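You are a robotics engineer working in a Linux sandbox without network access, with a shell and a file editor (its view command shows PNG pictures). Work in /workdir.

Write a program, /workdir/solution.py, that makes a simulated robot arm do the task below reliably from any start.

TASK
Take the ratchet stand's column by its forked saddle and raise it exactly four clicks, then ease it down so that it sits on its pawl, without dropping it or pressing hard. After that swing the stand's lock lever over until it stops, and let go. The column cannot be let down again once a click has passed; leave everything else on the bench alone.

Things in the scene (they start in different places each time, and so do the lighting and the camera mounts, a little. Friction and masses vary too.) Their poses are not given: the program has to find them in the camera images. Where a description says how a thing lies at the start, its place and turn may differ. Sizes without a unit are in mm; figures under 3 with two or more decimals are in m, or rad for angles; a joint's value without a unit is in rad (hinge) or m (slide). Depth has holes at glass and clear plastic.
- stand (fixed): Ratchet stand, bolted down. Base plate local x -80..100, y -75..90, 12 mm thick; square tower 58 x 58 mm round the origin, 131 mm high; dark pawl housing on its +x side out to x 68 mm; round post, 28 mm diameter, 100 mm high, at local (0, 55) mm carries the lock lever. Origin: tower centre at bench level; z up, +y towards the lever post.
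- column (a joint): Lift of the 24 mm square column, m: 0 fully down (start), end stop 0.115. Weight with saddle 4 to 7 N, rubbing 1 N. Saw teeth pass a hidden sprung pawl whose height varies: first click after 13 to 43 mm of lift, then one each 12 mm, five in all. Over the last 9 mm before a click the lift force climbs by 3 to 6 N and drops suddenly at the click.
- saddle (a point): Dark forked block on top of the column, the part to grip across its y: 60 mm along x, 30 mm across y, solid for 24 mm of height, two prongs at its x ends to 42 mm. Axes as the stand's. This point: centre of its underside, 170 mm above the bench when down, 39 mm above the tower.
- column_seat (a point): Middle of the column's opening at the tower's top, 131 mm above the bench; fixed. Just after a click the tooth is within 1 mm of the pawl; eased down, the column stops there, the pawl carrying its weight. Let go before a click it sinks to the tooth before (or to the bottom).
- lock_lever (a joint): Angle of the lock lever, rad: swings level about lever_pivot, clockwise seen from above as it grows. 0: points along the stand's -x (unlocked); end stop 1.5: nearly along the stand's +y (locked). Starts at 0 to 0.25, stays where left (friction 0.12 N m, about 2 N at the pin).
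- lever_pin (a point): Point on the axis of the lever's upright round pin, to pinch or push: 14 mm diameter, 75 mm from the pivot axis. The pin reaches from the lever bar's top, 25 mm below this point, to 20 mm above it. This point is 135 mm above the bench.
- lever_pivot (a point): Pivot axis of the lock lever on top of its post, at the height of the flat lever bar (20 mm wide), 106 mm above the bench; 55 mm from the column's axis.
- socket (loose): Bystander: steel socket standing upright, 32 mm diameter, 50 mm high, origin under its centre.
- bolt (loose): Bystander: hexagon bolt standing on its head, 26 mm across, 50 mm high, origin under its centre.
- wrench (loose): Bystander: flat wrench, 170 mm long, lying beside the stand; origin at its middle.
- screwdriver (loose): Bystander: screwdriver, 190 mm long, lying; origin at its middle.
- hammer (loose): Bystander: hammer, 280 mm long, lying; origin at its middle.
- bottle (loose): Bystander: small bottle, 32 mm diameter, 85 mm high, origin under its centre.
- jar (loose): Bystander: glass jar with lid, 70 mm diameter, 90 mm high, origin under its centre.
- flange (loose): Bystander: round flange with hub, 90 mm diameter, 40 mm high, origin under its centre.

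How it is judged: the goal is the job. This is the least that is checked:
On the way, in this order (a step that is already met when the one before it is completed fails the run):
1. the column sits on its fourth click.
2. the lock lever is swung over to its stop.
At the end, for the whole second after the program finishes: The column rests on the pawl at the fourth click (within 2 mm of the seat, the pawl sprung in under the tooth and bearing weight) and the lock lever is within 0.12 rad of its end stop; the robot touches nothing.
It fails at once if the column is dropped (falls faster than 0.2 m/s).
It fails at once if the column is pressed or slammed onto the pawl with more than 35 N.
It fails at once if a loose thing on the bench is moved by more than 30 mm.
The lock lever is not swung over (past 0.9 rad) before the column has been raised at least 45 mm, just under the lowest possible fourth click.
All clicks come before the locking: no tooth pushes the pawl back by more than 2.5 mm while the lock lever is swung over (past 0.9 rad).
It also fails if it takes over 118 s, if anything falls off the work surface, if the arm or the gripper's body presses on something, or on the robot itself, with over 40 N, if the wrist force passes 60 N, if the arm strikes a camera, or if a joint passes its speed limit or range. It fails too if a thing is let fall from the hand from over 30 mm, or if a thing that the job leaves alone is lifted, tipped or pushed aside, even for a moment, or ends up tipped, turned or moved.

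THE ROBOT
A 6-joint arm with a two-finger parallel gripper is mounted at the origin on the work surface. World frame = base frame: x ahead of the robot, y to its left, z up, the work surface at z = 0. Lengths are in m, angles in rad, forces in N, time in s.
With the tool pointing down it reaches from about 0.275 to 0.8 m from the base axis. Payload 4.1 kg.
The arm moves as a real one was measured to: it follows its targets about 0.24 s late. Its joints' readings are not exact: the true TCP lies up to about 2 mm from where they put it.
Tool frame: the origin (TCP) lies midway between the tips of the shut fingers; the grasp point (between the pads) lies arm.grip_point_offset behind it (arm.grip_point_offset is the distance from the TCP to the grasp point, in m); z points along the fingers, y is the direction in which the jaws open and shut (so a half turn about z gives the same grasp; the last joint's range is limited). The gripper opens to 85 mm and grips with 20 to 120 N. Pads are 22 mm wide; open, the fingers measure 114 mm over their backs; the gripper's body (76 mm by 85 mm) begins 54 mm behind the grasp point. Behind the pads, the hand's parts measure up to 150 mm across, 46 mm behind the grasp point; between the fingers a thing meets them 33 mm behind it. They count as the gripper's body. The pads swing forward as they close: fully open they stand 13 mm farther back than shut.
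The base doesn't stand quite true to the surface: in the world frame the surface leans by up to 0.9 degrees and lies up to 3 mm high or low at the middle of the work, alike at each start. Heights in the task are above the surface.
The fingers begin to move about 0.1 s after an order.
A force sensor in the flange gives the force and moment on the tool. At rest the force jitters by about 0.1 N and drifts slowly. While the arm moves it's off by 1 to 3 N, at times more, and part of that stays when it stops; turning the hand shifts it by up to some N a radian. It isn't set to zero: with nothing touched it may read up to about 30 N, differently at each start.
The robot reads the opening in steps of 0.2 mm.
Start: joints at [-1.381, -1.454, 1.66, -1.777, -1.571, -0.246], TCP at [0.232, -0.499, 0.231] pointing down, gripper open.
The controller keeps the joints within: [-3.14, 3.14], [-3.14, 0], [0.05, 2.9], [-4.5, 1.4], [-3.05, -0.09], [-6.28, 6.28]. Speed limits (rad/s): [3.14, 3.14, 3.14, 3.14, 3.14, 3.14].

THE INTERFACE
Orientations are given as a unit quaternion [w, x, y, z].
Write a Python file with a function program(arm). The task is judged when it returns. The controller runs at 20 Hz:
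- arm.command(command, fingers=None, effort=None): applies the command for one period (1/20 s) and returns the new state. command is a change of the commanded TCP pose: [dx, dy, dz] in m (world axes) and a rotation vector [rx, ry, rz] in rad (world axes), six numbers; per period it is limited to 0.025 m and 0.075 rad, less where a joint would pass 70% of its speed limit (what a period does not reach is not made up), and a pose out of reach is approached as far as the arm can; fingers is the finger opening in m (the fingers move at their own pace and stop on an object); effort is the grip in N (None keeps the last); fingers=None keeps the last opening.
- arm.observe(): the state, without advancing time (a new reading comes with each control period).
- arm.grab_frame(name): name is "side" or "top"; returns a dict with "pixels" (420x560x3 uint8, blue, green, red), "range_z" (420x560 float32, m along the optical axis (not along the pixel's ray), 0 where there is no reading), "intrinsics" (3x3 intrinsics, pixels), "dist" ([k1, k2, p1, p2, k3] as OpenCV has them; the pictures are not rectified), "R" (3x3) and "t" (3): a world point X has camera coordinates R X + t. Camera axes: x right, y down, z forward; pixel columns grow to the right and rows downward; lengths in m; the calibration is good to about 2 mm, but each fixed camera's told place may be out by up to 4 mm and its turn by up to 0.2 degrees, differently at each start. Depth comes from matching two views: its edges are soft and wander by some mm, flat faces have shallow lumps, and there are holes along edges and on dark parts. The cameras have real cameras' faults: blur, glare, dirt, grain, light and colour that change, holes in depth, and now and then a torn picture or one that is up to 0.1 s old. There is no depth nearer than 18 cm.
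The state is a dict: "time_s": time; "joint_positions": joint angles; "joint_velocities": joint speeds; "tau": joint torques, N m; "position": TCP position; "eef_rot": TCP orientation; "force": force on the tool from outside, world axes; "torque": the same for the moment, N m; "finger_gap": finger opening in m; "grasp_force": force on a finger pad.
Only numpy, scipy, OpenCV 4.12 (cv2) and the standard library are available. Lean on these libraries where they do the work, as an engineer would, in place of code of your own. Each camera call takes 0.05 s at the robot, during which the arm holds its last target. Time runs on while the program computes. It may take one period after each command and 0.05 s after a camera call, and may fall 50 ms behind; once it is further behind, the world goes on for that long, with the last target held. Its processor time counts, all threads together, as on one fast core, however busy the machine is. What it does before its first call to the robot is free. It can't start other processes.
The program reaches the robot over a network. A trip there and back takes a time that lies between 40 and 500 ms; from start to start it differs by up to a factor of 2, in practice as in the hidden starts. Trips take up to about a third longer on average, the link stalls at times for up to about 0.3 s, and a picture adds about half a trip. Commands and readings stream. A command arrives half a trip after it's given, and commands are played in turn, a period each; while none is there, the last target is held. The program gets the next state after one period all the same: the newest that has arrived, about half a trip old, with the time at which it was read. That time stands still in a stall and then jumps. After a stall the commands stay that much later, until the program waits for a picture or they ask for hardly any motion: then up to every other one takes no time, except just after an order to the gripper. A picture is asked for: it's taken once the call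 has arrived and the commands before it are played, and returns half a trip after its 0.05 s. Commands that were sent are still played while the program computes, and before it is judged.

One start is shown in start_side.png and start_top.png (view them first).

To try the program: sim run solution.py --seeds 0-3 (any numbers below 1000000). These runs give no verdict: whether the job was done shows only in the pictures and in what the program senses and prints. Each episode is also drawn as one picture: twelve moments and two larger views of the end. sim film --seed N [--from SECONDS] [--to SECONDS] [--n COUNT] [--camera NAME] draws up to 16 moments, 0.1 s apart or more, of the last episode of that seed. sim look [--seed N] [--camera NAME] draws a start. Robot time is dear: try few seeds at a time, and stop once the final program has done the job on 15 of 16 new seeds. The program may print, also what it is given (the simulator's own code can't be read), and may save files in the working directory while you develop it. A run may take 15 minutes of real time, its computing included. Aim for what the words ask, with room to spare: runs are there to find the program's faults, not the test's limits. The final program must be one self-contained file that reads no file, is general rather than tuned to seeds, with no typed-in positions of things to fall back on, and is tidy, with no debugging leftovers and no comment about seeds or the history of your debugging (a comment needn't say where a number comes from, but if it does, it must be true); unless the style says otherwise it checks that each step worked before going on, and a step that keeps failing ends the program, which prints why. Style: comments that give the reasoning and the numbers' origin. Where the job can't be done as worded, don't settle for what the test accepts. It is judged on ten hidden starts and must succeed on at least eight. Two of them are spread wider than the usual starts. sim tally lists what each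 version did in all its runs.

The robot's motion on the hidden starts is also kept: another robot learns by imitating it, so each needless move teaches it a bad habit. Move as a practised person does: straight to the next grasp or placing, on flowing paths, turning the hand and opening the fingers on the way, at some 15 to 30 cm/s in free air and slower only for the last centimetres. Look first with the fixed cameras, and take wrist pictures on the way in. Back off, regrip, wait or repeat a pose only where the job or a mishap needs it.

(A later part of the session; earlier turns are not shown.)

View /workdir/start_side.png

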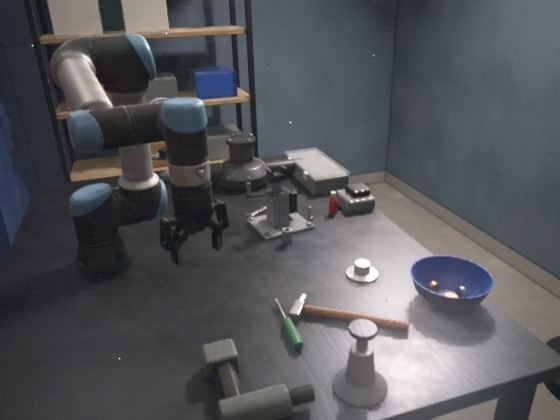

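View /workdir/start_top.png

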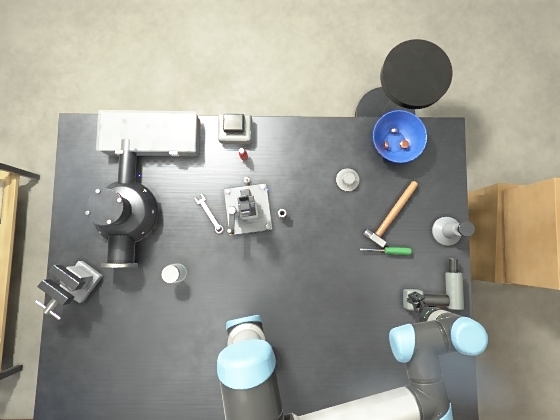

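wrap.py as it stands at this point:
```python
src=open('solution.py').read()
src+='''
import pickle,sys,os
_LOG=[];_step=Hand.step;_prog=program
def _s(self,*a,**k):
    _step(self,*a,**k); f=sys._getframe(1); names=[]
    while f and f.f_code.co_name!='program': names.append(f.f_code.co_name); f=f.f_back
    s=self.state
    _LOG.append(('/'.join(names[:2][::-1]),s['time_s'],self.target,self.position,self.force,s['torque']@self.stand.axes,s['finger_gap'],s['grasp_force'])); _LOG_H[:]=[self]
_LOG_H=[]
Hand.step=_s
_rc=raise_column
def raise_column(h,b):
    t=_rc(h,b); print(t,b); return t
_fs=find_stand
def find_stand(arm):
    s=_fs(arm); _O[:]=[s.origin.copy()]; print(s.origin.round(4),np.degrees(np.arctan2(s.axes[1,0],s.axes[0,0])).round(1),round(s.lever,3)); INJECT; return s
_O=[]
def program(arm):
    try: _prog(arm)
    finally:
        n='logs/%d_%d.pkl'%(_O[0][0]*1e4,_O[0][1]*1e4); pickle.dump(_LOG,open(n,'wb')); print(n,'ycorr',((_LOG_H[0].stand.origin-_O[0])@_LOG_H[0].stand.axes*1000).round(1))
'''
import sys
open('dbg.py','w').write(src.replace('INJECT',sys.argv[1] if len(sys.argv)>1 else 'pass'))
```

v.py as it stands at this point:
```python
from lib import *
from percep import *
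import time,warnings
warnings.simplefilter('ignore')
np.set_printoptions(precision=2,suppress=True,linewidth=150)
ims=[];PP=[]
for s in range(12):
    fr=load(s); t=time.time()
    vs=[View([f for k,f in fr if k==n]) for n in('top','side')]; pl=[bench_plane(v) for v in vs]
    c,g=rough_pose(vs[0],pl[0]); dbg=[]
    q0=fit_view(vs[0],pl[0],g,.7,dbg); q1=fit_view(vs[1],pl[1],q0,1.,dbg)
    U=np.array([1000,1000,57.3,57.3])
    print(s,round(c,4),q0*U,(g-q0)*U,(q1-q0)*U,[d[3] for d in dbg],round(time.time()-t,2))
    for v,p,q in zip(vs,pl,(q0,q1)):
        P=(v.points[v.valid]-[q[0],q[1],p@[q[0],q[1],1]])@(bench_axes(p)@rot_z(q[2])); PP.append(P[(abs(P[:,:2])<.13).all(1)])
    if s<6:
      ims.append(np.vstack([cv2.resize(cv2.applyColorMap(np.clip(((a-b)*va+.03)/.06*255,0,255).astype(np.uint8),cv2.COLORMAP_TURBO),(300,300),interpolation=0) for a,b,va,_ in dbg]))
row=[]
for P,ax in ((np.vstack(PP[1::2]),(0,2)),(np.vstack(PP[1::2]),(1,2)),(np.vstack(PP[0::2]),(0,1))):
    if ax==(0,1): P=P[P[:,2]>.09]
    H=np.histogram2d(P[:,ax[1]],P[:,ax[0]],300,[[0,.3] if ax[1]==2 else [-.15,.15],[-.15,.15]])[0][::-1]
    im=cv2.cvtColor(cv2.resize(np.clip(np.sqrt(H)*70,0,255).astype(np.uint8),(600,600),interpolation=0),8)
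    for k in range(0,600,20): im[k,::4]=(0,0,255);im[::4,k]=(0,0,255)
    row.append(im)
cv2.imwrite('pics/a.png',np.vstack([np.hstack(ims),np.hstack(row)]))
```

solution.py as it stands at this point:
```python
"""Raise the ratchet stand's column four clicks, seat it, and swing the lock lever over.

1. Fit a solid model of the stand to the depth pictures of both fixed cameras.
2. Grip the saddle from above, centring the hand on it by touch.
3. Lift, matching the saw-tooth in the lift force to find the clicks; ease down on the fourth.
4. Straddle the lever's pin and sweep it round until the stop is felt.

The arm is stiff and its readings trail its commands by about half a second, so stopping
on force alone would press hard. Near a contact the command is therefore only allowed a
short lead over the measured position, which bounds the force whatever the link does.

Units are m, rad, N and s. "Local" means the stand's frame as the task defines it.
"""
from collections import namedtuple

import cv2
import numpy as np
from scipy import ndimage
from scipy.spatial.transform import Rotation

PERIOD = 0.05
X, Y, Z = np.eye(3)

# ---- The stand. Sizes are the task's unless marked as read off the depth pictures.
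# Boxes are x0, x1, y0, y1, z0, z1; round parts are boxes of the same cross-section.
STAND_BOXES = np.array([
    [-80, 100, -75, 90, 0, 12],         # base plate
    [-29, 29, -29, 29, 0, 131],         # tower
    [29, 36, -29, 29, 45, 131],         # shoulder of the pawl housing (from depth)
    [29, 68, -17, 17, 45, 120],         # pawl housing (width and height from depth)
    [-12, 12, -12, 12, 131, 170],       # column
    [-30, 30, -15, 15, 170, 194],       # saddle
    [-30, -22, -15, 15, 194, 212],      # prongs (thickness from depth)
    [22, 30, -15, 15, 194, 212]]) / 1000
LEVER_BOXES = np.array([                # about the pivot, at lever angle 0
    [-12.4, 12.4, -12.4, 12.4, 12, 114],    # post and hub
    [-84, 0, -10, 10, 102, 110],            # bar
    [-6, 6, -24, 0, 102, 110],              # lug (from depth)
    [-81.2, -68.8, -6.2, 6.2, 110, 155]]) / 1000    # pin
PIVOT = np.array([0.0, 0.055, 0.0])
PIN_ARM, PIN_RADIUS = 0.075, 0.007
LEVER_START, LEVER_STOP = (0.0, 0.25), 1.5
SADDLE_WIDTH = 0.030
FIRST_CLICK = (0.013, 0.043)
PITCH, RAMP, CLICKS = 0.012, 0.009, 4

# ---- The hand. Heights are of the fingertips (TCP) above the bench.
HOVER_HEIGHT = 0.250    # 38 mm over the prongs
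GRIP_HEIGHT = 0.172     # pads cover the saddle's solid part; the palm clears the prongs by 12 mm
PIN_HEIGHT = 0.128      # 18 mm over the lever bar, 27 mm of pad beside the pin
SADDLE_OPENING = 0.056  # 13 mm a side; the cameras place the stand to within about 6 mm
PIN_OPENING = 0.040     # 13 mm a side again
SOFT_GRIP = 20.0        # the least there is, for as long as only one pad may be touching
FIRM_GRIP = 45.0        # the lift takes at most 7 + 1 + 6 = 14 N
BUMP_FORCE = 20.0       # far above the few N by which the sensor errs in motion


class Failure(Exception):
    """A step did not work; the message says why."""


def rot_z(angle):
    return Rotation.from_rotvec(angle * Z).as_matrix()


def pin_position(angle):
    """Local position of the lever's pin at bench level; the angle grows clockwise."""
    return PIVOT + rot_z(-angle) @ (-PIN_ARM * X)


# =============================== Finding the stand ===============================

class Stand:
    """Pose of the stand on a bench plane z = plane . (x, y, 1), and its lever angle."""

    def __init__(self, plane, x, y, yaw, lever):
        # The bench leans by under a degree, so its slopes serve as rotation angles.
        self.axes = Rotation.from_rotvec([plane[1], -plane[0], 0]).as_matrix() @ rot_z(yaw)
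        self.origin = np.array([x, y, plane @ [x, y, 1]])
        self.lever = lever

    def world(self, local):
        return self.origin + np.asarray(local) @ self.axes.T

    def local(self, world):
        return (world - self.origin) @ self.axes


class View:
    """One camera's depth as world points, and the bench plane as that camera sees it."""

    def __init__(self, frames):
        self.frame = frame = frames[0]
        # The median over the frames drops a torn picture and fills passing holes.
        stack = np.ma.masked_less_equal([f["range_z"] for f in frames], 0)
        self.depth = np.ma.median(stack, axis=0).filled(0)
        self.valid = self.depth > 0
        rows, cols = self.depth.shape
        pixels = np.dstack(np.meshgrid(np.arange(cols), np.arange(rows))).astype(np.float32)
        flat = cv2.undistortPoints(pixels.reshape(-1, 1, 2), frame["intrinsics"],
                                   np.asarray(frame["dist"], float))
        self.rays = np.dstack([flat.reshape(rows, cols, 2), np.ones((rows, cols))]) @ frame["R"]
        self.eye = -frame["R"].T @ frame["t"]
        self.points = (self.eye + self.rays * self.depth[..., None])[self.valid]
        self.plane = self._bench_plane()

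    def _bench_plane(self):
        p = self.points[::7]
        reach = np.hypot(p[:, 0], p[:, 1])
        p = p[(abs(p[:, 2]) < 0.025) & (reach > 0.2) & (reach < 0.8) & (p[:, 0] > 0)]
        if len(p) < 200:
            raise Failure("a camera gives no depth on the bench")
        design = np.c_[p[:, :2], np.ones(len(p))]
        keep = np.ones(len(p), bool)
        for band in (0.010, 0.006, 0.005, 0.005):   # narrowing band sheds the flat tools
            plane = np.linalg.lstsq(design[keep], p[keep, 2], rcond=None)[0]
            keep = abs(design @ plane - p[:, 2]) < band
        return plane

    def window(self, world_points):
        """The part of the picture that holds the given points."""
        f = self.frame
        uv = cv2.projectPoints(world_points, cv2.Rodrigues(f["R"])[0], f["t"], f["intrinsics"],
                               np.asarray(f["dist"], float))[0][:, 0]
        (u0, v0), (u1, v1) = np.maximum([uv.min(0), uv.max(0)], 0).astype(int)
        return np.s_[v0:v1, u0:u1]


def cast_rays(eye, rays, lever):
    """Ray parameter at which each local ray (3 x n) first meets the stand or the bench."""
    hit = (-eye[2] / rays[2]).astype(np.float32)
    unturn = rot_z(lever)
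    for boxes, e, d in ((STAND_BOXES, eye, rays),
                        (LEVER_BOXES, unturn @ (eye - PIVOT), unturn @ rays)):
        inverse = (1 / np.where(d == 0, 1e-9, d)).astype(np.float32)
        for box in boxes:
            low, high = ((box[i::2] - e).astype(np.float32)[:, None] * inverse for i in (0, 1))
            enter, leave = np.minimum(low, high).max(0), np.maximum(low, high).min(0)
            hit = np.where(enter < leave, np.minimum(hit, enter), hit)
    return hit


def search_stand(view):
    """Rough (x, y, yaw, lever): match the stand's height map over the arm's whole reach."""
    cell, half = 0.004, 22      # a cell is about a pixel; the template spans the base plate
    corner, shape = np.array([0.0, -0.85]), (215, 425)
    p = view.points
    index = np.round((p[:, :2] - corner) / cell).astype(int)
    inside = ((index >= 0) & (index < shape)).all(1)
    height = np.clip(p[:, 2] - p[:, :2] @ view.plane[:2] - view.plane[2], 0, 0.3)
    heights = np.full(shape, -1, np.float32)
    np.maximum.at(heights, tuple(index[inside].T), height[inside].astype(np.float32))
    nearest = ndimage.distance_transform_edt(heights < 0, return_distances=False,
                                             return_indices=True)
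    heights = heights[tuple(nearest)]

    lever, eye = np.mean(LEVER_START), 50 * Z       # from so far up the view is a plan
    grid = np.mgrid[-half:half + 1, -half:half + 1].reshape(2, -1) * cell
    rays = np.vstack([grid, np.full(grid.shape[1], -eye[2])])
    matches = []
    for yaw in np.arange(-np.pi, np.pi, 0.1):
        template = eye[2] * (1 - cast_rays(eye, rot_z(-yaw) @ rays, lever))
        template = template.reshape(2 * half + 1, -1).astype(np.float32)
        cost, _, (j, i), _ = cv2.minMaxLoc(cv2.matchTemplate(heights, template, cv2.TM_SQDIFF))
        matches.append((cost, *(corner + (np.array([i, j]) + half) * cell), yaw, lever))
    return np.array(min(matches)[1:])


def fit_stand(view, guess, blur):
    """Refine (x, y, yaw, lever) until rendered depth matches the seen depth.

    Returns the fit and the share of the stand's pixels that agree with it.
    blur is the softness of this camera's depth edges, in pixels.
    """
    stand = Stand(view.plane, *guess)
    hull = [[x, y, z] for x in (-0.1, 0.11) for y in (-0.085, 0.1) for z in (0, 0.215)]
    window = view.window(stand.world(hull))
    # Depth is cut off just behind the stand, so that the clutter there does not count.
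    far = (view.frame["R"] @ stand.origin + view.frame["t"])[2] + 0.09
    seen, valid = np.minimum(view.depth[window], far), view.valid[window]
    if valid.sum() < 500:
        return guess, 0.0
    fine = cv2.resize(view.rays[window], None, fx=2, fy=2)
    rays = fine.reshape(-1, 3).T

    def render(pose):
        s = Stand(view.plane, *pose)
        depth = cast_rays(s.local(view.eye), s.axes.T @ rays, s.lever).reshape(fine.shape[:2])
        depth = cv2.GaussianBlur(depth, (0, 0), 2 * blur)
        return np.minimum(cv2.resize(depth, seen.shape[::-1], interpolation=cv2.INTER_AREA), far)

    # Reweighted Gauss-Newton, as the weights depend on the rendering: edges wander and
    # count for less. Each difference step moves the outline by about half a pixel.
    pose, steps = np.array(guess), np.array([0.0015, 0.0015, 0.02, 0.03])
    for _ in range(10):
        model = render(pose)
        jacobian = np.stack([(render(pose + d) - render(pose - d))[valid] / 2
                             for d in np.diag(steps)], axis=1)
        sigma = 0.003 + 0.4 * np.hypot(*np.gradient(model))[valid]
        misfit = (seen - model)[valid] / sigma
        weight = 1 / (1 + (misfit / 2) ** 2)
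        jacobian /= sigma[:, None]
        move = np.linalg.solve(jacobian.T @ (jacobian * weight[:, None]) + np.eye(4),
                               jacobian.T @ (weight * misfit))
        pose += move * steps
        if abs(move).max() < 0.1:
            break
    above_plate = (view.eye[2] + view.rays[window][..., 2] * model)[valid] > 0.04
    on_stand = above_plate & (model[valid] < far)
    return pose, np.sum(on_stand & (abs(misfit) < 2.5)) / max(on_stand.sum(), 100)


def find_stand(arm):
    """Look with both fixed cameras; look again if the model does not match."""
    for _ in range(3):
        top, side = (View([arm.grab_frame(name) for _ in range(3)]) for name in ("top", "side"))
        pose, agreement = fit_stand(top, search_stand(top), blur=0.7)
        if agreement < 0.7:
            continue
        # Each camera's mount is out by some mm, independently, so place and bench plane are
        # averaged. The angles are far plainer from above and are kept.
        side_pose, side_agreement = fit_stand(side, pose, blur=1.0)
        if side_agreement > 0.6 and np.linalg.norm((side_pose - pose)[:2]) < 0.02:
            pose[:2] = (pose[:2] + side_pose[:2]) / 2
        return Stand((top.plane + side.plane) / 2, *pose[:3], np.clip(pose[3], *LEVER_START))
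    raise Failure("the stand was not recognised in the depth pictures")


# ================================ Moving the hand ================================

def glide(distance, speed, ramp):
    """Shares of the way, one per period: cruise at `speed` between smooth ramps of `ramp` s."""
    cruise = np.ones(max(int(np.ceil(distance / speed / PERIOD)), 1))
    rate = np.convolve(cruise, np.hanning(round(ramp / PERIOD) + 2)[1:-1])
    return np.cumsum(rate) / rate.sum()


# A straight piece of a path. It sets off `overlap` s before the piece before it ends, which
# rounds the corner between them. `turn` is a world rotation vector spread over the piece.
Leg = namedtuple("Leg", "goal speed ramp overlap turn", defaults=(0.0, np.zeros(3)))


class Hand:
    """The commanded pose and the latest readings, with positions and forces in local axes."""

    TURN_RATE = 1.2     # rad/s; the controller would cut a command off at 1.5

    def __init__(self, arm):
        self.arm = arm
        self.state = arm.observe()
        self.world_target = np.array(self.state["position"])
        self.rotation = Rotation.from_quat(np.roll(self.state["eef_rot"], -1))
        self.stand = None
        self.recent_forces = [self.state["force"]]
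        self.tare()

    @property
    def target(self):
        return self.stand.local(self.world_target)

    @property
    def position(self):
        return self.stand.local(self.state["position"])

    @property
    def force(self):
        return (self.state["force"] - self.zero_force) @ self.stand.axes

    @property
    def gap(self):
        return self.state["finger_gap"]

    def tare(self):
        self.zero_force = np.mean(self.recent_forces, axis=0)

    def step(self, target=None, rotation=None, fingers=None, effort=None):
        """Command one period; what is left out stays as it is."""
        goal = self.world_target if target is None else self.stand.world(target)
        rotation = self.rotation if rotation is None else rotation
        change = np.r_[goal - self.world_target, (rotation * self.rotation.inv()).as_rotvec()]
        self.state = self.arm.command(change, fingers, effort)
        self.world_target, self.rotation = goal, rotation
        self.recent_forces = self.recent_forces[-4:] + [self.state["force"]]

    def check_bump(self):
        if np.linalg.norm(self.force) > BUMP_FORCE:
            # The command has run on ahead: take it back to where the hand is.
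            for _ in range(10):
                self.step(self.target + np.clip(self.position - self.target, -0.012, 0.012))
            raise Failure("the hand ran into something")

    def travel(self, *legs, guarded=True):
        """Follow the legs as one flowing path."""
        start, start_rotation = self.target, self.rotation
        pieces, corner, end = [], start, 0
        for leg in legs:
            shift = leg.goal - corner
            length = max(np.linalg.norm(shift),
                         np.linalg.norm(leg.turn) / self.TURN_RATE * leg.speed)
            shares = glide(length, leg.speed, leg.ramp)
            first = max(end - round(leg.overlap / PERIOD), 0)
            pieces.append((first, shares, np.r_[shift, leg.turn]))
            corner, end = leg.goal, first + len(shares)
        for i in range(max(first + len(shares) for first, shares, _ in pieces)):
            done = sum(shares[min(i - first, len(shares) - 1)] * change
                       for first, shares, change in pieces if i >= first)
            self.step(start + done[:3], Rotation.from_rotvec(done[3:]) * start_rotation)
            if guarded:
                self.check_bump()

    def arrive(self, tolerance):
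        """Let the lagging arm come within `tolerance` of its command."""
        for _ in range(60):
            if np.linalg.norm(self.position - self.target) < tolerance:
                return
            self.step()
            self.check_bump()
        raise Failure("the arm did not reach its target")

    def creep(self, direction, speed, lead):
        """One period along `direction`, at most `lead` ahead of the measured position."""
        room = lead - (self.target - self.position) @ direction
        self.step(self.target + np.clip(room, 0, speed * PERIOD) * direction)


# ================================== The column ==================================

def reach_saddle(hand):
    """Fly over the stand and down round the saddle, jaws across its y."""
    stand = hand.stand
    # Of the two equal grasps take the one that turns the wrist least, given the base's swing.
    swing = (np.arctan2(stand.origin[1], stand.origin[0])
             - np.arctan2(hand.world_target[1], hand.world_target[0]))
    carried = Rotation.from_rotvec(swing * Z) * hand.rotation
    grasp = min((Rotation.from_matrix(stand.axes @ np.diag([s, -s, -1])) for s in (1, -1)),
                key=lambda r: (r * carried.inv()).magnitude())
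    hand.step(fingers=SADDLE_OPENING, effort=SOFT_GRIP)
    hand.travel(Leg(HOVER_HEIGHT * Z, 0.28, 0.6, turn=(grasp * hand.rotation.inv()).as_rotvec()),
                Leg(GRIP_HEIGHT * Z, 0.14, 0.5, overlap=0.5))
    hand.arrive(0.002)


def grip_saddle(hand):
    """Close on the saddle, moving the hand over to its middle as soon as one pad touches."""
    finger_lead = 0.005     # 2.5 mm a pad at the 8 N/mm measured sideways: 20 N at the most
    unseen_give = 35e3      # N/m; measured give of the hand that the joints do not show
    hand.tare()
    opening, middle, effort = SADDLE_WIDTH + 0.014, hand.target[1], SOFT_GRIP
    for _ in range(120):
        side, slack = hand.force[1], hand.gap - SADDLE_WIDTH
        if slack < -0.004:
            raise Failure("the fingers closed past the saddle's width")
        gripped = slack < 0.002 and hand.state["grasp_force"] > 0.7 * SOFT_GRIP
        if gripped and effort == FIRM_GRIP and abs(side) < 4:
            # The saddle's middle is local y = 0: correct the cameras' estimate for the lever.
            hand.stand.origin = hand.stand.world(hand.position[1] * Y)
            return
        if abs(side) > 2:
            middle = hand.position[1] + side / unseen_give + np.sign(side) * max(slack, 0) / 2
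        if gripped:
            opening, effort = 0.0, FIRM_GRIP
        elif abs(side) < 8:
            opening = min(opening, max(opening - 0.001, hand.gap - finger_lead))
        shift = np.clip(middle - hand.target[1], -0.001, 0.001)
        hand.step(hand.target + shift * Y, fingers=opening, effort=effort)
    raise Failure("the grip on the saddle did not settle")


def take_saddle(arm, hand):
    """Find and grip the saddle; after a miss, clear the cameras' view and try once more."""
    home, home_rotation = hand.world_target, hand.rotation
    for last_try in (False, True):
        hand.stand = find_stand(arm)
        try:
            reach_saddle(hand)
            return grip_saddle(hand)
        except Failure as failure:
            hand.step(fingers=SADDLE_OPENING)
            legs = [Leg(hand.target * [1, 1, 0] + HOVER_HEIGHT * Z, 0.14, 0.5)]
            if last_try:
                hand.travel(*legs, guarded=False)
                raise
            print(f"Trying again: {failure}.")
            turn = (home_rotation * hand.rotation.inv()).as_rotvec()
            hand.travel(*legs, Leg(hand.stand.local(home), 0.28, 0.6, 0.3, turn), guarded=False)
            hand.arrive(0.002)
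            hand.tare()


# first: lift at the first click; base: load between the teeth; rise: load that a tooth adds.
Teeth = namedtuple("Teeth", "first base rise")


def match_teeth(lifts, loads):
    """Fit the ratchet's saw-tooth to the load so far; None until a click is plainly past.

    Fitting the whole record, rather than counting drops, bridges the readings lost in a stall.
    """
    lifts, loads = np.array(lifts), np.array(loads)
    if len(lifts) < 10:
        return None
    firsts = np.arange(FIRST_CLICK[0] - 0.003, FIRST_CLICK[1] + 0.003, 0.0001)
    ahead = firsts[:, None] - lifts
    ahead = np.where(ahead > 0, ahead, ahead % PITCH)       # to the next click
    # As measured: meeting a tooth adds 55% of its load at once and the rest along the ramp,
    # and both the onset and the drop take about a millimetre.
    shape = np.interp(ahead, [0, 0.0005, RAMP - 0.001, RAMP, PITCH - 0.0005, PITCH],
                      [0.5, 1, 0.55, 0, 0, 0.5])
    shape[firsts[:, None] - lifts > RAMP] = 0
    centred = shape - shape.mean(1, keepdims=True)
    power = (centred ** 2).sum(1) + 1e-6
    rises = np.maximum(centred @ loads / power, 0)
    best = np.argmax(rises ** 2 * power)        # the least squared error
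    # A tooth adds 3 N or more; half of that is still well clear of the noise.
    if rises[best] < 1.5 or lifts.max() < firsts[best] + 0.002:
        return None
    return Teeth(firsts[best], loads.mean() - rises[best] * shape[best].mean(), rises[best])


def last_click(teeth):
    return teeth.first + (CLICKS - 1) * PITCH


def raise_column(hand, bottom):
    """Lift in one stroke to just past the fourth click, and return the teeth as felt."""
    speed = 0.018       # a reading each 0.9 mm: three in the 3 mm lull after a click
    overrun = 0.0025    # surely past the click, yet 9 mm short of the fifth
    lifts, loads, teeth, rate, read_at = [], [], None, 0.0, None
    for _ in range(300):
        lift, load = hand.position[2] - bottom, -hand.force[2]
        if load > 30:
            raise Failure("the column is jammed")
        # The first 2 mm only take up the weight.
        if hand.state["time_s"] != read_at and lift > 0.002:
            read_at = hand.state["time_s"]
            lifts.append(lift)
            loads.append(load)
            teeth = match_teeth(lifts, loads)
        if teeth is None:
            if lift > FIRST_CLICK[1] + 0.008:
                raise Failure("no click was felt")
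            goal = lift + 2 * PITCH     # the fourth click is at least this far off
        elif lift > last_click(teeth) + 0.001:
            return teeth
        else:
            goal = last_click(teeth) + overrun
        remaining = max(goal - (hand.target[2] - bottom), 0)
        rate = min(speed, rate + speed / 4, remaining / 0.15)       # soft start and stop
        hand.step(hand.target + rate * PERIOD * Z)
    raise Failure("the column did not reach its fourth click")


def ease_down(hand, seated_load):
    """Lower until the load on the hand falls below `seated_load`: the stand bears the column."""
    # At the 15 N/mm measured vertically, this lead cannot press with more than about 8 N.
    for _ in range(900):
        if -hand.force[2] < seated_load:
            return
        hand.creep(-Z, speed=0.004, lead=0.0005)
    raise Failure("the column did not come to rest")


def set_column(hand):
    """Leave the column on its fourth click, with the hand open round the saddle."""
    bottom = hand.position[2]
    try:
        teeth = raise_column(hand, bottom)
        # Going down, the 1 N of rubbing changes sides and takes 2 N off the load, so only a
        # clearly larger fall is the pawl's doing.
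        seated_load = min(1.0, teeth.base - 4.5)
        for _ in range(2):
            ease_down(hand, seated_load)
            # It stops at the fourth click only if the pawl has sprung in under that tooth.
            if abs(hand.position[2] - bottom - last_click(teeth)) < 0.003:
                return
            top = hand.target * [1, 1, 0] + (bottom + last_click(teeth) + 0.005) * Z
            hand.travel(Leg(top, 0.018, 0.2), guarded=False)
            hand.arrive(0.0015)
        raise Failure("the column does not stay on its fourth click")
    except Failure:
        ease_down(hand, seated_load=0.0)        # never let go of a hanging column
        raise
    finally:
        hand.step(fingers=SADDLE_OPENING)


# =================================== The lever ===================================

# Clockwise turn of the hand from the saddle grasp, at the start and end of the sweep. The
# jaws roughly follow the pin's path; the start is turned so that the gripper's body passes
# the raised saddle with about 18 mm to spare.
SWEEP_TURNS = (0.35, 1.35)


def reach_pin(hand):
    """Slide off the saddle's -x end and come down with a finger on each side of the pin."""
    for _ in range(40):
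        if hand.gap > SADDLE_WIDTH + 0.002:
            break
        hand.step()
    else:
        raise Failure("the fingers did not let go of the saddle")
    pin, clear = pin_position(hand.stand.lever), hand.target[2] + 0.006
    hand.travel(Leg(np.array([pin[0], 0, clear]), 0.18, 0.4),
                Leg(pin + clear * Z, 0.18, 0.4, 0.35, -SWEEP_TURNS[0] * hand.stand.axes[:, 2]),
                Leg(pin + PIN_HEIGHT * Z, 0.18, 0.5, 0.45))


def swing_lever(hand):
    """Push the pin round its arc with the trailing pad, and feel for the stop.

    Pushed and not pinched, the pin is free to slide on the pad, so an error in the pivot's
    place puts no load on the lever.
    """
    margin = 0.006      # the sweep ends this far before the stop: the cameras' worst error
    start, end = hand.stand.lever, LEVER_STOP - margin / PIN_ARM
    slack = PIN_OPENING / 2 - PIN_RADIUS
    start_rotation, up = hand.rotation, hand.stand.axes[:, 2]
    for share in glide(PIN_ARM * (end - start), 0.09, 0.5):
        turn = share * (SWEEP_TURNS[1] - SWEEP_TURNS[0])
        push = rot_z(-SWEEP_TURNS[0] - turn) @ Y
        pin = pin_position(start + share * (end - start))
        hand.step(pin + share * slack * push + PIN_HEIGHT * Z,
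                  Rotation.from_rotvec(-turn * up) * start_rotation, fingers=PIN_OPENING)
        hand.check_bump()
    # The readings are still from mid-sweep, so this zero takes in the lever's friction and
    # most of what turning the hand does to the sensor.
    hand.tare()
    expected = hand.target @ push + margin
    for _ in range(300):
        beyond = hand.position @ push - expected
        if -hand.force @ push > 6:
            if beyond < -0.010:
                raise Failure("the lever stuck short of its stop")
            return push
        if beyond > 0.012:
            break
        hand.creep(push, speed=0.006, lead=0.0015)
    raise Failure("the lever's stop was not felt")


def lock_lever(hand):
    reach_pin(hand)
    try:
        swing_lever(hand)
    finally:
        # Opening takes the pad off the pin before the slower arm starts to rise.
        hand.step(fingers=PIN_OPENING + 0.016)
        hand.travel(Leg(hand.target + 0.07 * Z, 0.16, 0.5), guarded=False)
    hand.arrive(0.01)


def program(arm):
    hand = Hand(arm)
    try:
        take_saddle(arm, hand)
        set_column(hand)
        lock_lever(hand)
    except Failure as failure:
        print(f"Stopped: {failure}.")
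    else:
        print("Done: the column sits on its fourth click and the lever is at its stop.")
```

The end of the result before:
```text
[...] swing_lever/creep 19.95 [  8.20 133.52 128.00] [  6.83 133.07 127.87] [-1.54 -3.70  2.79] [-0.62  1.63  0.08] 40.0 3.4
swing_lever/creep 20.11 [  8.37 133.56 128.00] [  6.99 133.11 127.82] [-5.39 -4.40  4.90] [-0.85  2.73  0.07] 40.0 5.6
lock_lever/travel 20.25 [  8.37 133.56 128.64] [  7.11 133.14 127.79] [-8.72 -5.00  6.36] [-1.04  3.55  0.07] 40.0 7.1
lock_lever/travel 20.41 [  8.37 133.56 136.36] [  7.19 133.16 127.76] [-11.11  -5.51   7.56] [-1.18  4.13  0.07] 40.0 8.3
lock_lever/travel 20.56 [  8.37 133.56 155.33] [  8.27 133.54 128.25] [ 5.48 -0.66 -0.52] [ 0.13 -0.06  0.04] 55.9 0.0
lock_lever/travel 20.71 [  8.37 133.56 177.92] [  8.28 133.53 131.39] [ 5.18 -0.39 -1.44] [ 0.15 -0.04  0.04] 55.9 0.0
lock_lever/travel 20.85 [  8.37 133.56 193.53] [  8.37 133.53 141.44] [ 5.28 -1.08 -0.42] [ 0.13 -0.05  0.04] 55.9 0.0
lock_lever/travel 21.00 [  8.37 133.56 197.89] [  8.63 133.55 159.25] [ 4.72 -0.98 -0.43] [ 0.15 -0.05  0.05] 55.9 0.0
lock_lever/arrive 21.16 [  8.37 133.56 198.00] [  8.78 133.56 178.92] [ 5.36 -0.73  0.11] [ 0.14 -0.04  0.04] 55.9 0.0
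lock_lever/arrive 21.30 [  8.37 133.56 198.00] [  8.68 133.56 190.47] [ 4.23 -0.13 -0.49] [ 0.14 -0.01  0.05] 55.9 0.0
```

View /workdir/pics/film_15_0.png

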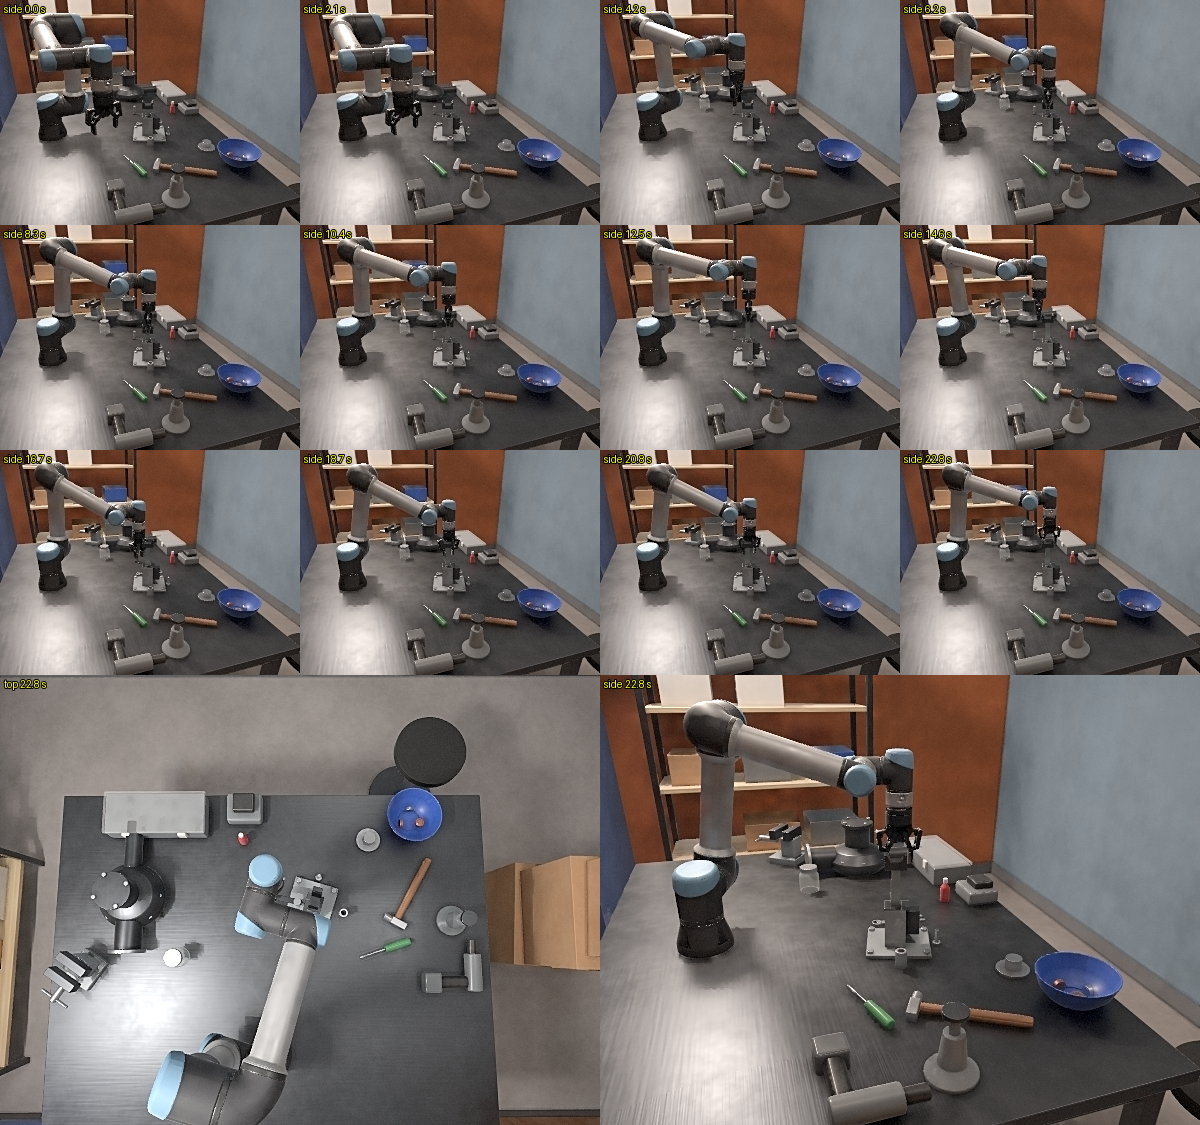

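```bash
cd /workdir; python3 - <<'E'
s=open('solution.py').read()
def rep(a,b):
    global s
    assert s.count(a)==1,a
    s=s.replace(a,b)
rep('''SADDLE_OPENING = 0.056  # 13 mm a side; the cameras place the stand to within about 6 mm
PIN_OPENING = 0.040     # 13 mm a side again
''','''WIDE_OPENING = 0.056    # 13 mm a side at the saddle; the cameras are good to about 6 mm
NEAR_OPENING = 0.046    # 8 mm a side: narrowed once the pads are beside the saddle
PIN_OPENING = 0.040     # loose round the pin, so that only the trailing pad touches it
''')
s=s.replace('SADDLE_OPENING','WIDE_OPENING').replace('PIN_OPENING + 0.016','WIDE_OPENING')
rep('''overlap=0.5))
''','''overlap=0.5))
    hand.step(fingers=NEAR_OPENING)
''')
rep("SADDLE_WIDTH + 0.014, hand","NEAR_OPENING, hand")
a=s.index("    # The readings are still from mid-sweep"); b=s.index("def lock_lever")
s=s[:a]+'''    # The stop is read on the pad, as turning the hand shifts the wrist sensor's zero by some N.
    # The pad's reading is half the push: about 1 N for the lever's friction, so 3 N is the stop.
    expected = hand.target @ push + margin
    for _ in range(300):
        beyond = hand.position @ push - expected
        if beyond > 2 * margin:
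            break
        if beyond > -1.5 * margin and hand.state["grasp_force"] > 3:
            return beyond
        hand.check_bump()
        hand.creep(push, speed=0.006, lead=0.0015)
    raise Failure("the lever's stop was not felt")


'''+s[b:]
rep('''    place puts no load on the lever.
''','''    place puts no load on the lever. Returns how far beyond its expected place the stop was.
''')
rep('''        swing_lever(hand)
''','''        beyond = swing_lever(hand)
        print(f"Lever at its stop, felt {beyond * 1000:+.1f} mm from where it was expected.")
''')
rep('''            if abs(hand.position[2] - bottom - last_click(teeth)) < 0.003:
                return
''','''            lift = hand.position[2] - bottom
            if abs(lift - last_click(teeth)) < 0.003:
                print(f"Column seated at {lift * 1000:.1f} mm; "
                      f"first click felt at {teeth.first * 1000:.1f} mm.")
                return
''')
rep('''    else:
        print("Done: the column sits on its fourth click and the lever is at its stop.")
''','''    else:
        print("Done.")
''')
open('solution.py','w').write(s)
E
cat > plot.py <<'E'
import pickle,numpy as np,sys,cv2
ims=[]
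for n in sys.argv[1:]:
    L=pickle.load(open(n,'rb')); im=np.full((220,900,3),255,np.uint8)
    ph={}
    for l in L:
        ph.setdefault(l[0],[]).append(l)
    print(n,' '.join('%s:%.1fs/%.0fN'%(k.replace('take_saddle/','').replace('lock_lever/','L.'),len(v)/20,max(np.linalg.norm(x[4]) for x in v)) for k,v in ph.items()))
    z0=ph['raise_column/raise_column'][0][3][2]
    dn=[l for l in L if l[0].startswith('ease')]+ph.get('lock_lever/reach_pin',[])
    print('   press %.1f'%max(l[4][2] for l in dn),'top-seat %.1f'%((max(l[3][2] for l in dn)-dn[-1][3][2])*1000),'maxdt %.2f'%np.diff([l[1] for l in L]).max(), 'pad sweep %.1f'%max([l[7] for l in ph.get('lock_lever/swing_lever',[])]+[0]))
    for k in range(0,20,5): cv2.line(im,(0,170-k*10),(900,170-k*10),(200,200,200))
    for k in range(0,90,10): cv2.line(im,(k*10,0),(k*10,220),(200,200,200))
    for v,c in ((ph['raise_column/raise_column'],(0,0,0)),(dn,(0,0,255))):
        p=np.array([[(l[3][2]-z0)*1e4,170+l[4][2]*10] for l in v]).astype(np.int32); cv2.polylines(im,[p],False,c)
        for q in p: cv2.circle(im,tuple(map(int,q)),2,c,-1)
    cv2.putText(im,n,(5,15),0,.5,(255,0,0)); ims.append(im)
if len(ims)%2: ims.append(im*0)
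cv2.imwrite('pics/a.png',np.vstack([np.hstack(ims[i:i+2]) for i in range(0,len(ims),2)]))
E
rm logs/*; python3 wrap.py; sim run dbg.py --seeds 2-6; sim run dbg.py --seeds 11-11; python3 plot.py logs/*
```

View /workdir/pics/a.png

```text
seed 2: ran (23.32 s, 0.88 s of it while the program computed)
  peaks (forces smoothed over 0.04 s; joint_speed as a share of its limit): {'wrist_N': 15.28, 'joint_speed': 0.31}
  printed:
    [ 0.6791 -0.1051  0.0013] -7.5 0.091
    Teeth(first=np.float64(0.018599999999999946), base=np.float64(6.0891819409517485), rise=np.float64(6.782150981548655)) 0.17217628037834012
    Column seated at 54.8 mm; first click felt at 18.6 mm.
    Lever at its stop, felt -0.9 mm from where it was expected.
    Done.
    logs/6791_-1050.pkl ycorr [ 0.  -3.7 -0. ]
seed 3: ran (21.02 s, 0.82 s of it while the program computed)
  peaks (forces smoothed over 0.04 s; joint_speed as a share of its limit): {'wrist_N': 18.24, 'joint_speed': 0.32}
  printed:
    [ 0.5311 -0.1408 -0.0049] -36.8 0.189
    Teeth(first=np.float64(0.027199999999999894), base=np.float64(6.7821985375105776), rise=np.float64(6.525112941469855)) 0.17239210252804346
    Column seated at 63.5 mm; first click felt at 27.2 mm.
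    Lever at its stop, felt -1.3 mm from where it was expected.
    Done.
    logs/5310_-1408.pkl ycorr [ 0.  -1.9 -0. ]
seed 4: ran (25.08 s, 0.97 s of it while the program computed)
  peaks (forces smoothed over 0.04 s; joint_speed as a share of its limit): {'wrist_N': 15.45, 'joint_speed': 0.33}
  printed:
    [ 0.6823 -0.1052 -0.0033] 14.9 0.158
    Teeth(first=np.float64(0.015699999999999964), base=np.float64(7.875040537475065), rise=np.float64(6.5308502169579885)) 0.1721277559076605
    Column seated at 51.9 mm; first click felt at 15.7 mm.
    Lever at its stop, felt +3.4 mm from where it was expected.
    Done.
    logs/6822_-1052.pkl ycorr [-0.   0.3  0. ]
seed 5: ran (23.62 s, 0.46 s of it while the program computed)
  peaks (forces smoothed over 0.04 s; joint_speed as a share of its limit): {'wrist_N': 14.75, 'joint_speed': 0.32}
  printed:
    [ 0.5932  0.1111 -0.0006] 1.0 0.058
    Teeth(first=np.float64(0.024999999999999908), base=np.float64(6.503142079938686), rise=np.float64(6.561900755646425)) 0.17239525687228285
    Column seated at 61.3 mm; first click felt at 25.0 mm.
    Lever at its stop, felt +3.3 mm from where it was expected.
    Done.
    logs/5931_1110.pkl ycorr [-0.  -1.6  0. ]
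seed 6: ran (25.64 s, 0.44 s of it while the program computed)
  peaks (forces smoothed over 0.04 s; joint_speed as a share of its limit): {'wrist_N': 16.6, 'joint_speed': 0.35}
  printed:
    [ 0.651  -0.0487  0.001 ] 21.3 0.183
    Teeth(first=np.float64(0.03309999999999986), base=np.float64(7.566988808838005), rise=np.float64(6.120408509854949)) 0.1721149369740453
    Column seated at 69.3 mm; first click felt at 33.1 mm.
    Lever at its stop, felt +1.7 mm from where it was expected.
    Done.
    logs/6509_-486.pkl ycorr [-0.  -0.1  0. ]
seed 2 drawn, picture: /workdir/pics/film_20_2.png
seed 3 drawn, picture: /workdir/pics/film_20_3.png
seed 4 drawn, picture: /workdir/pics/film_20_4.png
seed 5 drawn, picture: /workdir/pics/film_20_5.png
seed 6 drawn, picture: /workdir/pics/film_20_6.png
5 run
seed 11: ran (22.74 s, 0.42 s of it while the program computed)
  peaks (forces smoothed over 0.04 s; joint_speed as a share of its limit): {'wrist_N': 14.66, 'joint_speed': 0.31}
  printed:
    [ 5.781e-01 -1.559e-01  1.000e-04] -58.0 0.233
    Teeth(first=np.float64(0.014999999999999968), base=np.float64(7.0723517228195725), rise=np.float64(6.60690176530585)) 0.1723033597009835
    Column seated at 51.3 mm; first click felt at 15.0 mm.
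    Lever at its stop, felt +2.1 mm from where it was expected.
    Done.
    logs/5780_-1559.pkl ycorr [-0.   1.4  0. ]
seed 11 drawn, picture: /workdir/pics/film_21_11.png
1 run
logs/5310_-1408.pkl reach_saddle:0.1s/1N reach_saddle/travel:2.8s/2N reach_saddle/arrive:0.3s/1N grip_saddle:1.4s/22N raise_column/raise_column:4.2s/16N ease_down/creep:1.4s/9N set_column:0.1s/3N L.reach_pin:0.2s/5N reach_pin/travel:1.9s/2N L.swing_lever:1.5s/5N swing_lever/creep:2.2s/7N lock_lever:0.1s/8N L.travel:0.9s/13N L.arrive:0.1s/2N
   press 2.3 top-seat 2.0 maxdt 0.06 pad sweep 1.8
logs/5780_-1559.pkl reach_saddle:0.1s/1N reach_saddle/travel:2.9s/2N reach_saddle/arrive:0.3s/1N grip_saddle:1.6s/12N raise_column/raise_column:3.6s/15N ease_down/creep:1.4s/8N set_column:0.1s/1N L.reach_pin:0.3s/4N reach_pin/travel:1.9s/2N L.swing_lever:1.4s/6N swing_lever/creep:3.9s/9N lock_lever:0.1s/10N L.travel:0.9s/15N L.arrive:0.2s/2N
   press 3.4 top-seat 2.0 maxdt 0.06 pad sweep 1.7
logs/5931_1110.pkl reach_saddle:0.1s/2N reach_saddle/travel:3.6s/3N reach_saddle/arrive:0.4s/3N grip_saddle:1.5s/13N raise_column/raise_column:4.1s/15N ease_down/creep:1.4s/8N set_column:0.1s/2N L.reach_pin:0.3s/3N reach_pin/travel:1.8s/2N L.swing_lever:1.6s/7N swing_lever/creep:3.9s/6N lock_lever:0.1s/8N L.travel:0.9s/13N L.arrive:0.2s/3N
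   press 3.0 top-seat 2.1 maxdt 0.11 pad sweep 2.6
logs/6509_-486.pkl reach_saddle:0.1s/4N reach_saddle/travel:3.3s/5N reach_saddle/arrive:0.4s/5N grip_saddle:1.7s/2N raise_column/raise_column:4.7s/17N ease_down/creep:1.6s/11N set_column:0.1s/5N L.reach_pin:0.3s/5N reach_pin/travel:1.9s/2N L.swing_lever:1.5s/5N swing_lever/creep:4.3s/4N lock_lever:0.1s/5N L.travel:0.9s/11N L.arrive:0.3s/5N
   press 2.9 top-seat 2.0 maxdt 0.16 pad sweep 1.8
logs/6791_-1050.pkl reach_saddle:0.1s/2N reach_saddle/travel:3.2s/2N reach_saddle/arrive:0.4s/2N grip_saddle:1.9s/16N raise_column/raise_column:3.8s/15N ease_down/creep:1.6s/9N set_column:0.1s/3N L.reach_pin:0.3s/3N reach_pin/travel:1.8s/2N L.swing_lever:1.6s/7N swing_lever/creep:2.9s/8N lock_lever:0.1s/9N L.travel:0.9s/15N L.arrive:0.2s/2N
   press 2.3 top-seat 2.0 maxdt 0.06 pad sweep 2.3
logs/6822_-1052.pkl reach_saddle:0.1s/4N reach_saddle/travel:3.2s/5N reach_saddle/arrive:0.6s/4N grip_saddle:2.0s/9N raise_column/raise_column:3.8s/15N ease_down/creep:1.3s/9N set_column:0.1s/1N L.reach_pin:0.3s/4N reach_pin/travel:1.8s/2N L.swing_lever:1.6s/8N swing_lever/creep:4.5s/10N lock_lever:0.1s/12N L.travel:0.9s/18N L.arrive:0.2s/4N
   press 2.7 top-seat 1.8 maxdt 0.23 pad sweep 2.0
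```

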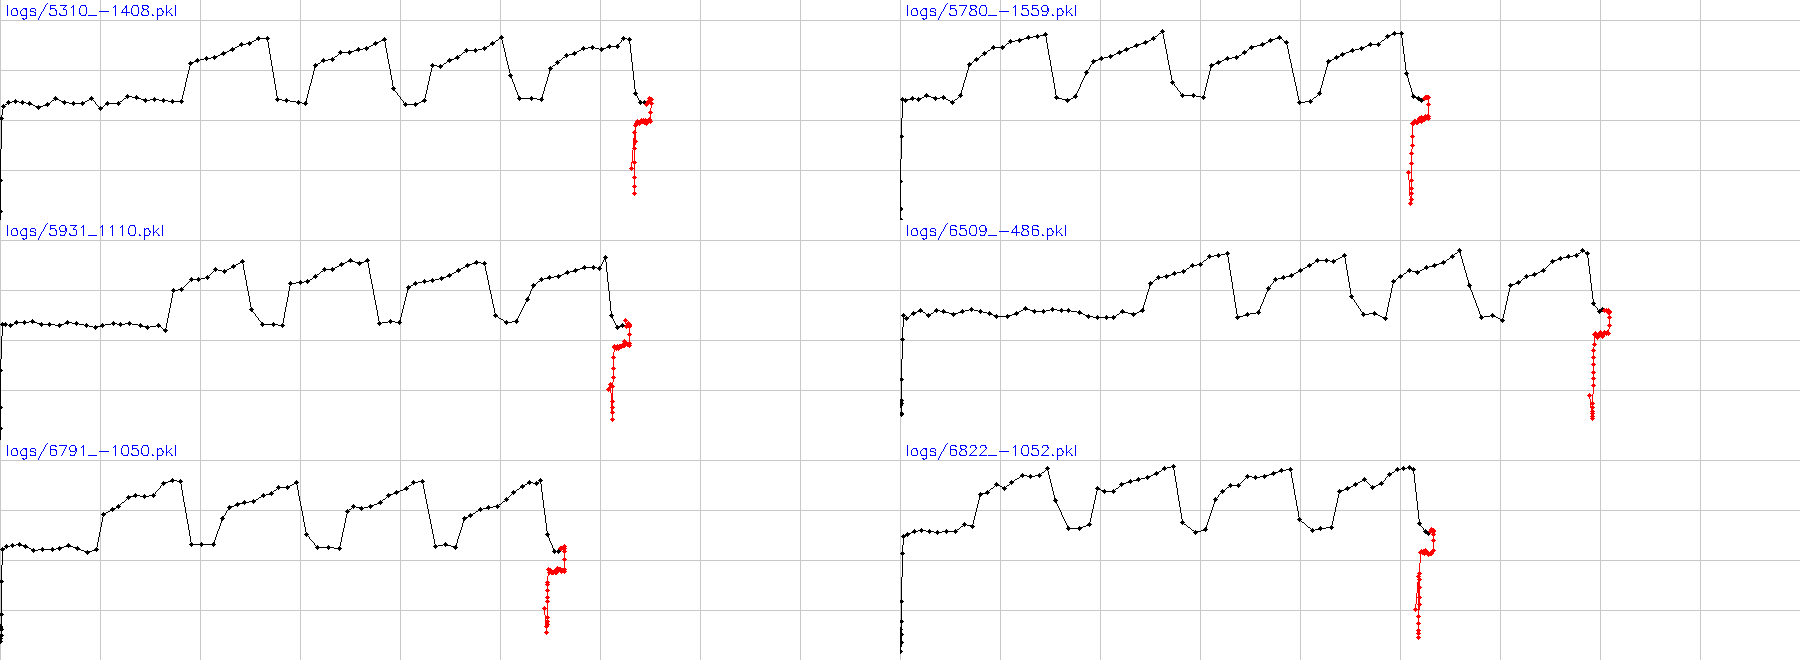

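```bash
cd /workdir; python3 - <<'E'
s=open('solution.py').read()
def rep(a,b):
    global s
    assert s.count(a)==1,a
    s=s.replace(a,b)
rep("margin = 0.006      # the sweep ends this far before the stop: the cameras' worst error","margin = 0.005      # the sweep ends this far before the stop, whose place scatters by 2 mm\n    lead = 0.0018       # at some 13 N/mm, about 20 N on the stop")
rep("speed=0.006, lead=0.0015","speed=0.006, lead=lead")
rep("beyond > 2 * margin","beyond > 2.5 * margin")
rep("beyond > -1.5 * margin","beyond > -2 * margin")
rep("measured sideways: 20 N at the most","measured sideways is some 20 N")
open('solution.py','w').write(s)
E
rm logs/*
python3 wrap.py "s.origin=s.world([.005,.006,-.004])"; sim run dbg.py --seeds 7-7
python3 wrap.py "s.origin=s.world([-.005,-.006,.004])"; sim run dbg.py --seeds 8-8
python3 wrap.py "s.origin=s.world([0 if _LOG else -.05,0,0])"; sim run dbg.py --seeds 9-9;  python3 plot.py logs/*
```

```text
seed 7: ran (22.97 s, 0.89 s of it while the program computed)
  peaks (forces smoothed over 0.04 s; joint_speed as a share of its limit): {'wrist_N': 27.13, 'joint_speed': 0.32}
  printed:
    [ 0.6094 -0.0645 -0.0028] -30.4 0.2
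    Teeth(first=np.float64(0.01299999999999998), base=np.float64(7.39950095019227), rise=np.float64(6.305132021786308)) 0.17207753592883532
    Column seated at 49.2 mm; first click felt at 13.0 mm.
    Lever at its stop, felt -1.7 mm from where it was expected.
    Done.
    logs/6093_-644.pkl ycorr [ 5.   0.2 -4. ]
seed 7 drawn, picture: /workdir/pics/film_22_7.png
1 run
seed 8: ran (24.01 s, 0.39 s of it while the program computed)
  peaks (forces smoothed over 0.04 s; joint_speed as a share of its limit): {'wrist_N': 26.01, 'joint_speed': 0.32}
  printed:
    [ 0.5536  0.0562 -0.0018] 20.1 0.022
    Teeth(first=np.float64(0.0259999999999999), base=np.float64(6.854758072611553), rise=np.float64(6.8789076760556105)) 0.1720920784890743
    Column seated at 62.2 mm; first click felt at 26.0 mm.
    Lever at its stop, felt +6.2 mm from where it was expected.
    Done.
    logs/5536_561.pkl ycorr [-5.   1.6  4. ]
seed 8 drawn, picture: /workdir/pics/film_23_8.png
1 run
seed 9: ran (34.49 s, 1.22 s of it while the program computed)
  peaks (forces smoothed over 0.04 s; joint_speed as a share of its limit): {'wrist_N': 19.62, 'joint_speed': 0.33}
  printed:
    [ 0.5054 -0.1105 -0.0054] -8.6 0.048
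    Trying again: the fingers closed past the saddle's width.
    [ 0.5058 -0.1103 -0.0054] -8.6 0.068
    Teeth(first=np.float64(0.03289999999999986), base=np.float64(7.5565256623938195), rise=np.float64(6.896742471391498)) 0.17208388460099863
    Column seated at 69.3 mm; first click felt at 32.9 mm.
    Lever at its stop, felt +0.5 mm from where it was expected.
    Done.
    logs/5057_-1102.pkl ycorr [-0.  -4.2  0. ]
seed 9 drawn, picture: /workdir/pics/film_24_9.png
1 run
logs/5057_-1102.pkl reach_saddle:0.2s/2N reach_saddle/travel:5.5s/3N reach_saddle/arrive:0.8s/3N grip_saddle:3.6s/21N take_saddle:0.1s/0N travel:3.0s/3N arrive:0.5s/3N raise_column/raise_column:4.5s/16N ease_down/creep:1.5s/8N set_column:0.1s/2N L.reach_pin:0.3s/5N reach_pin/travel:1.9s/2N L.swing_lever:1.6s/8N swing_lever/creep:2.5s/9N lock_lever:0.1s/11N L.travel:0.9s/19N L.arrive:0.2s/3N
   press 4.0 top-seat 2.0 maxdt 3.04 pad sweep 2.6
logs/5536_561.pkl reach_saddle:0.1s/6N reach_saddle/travel:3.4s/6N reach_saddle/arrive:0.3s/6N grip_saddle:1.8s/30N raise_column/raise_column:4.2s/16N ease_down/creep:1.6s/8N set_column:0.1s/2N L.reach_pin:0.3s/5N reach_pin/travel:1.8s/2N L.swing_lever:1.6s/12N swing_lever/creep:4.0s/13N lock_lever:0.1s/14N L.travel:0.9s/21N L.arrive:0.2s/5N
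   press 3.3 top-seat 2.1 maxdt 0.05 pad sweep 3.1
logs/6093_-644.pkl reach_saddle:0.1s/1N reach_saddle/travel:3.2s/3N reach_saddle/arrive:0.4s/2N grip_saddle:2.1s/28N raise_column/raise_column:3.7s/16N ease_down/creep:1.6s/9N set_column:0.1s/2N L.reach_pin:0.3s/3N reach_pin/travel:1.8s/2N L.swing_lever:1.5s/4N swing_lever/creep:2.1s/7N lock_lever:0.1s/8N L.travel:0.9s/16N L.arrive:0.3s/2N
   press 3.0 top-seat 2.0 maxdt 0.28 pad sweep 1.7
```

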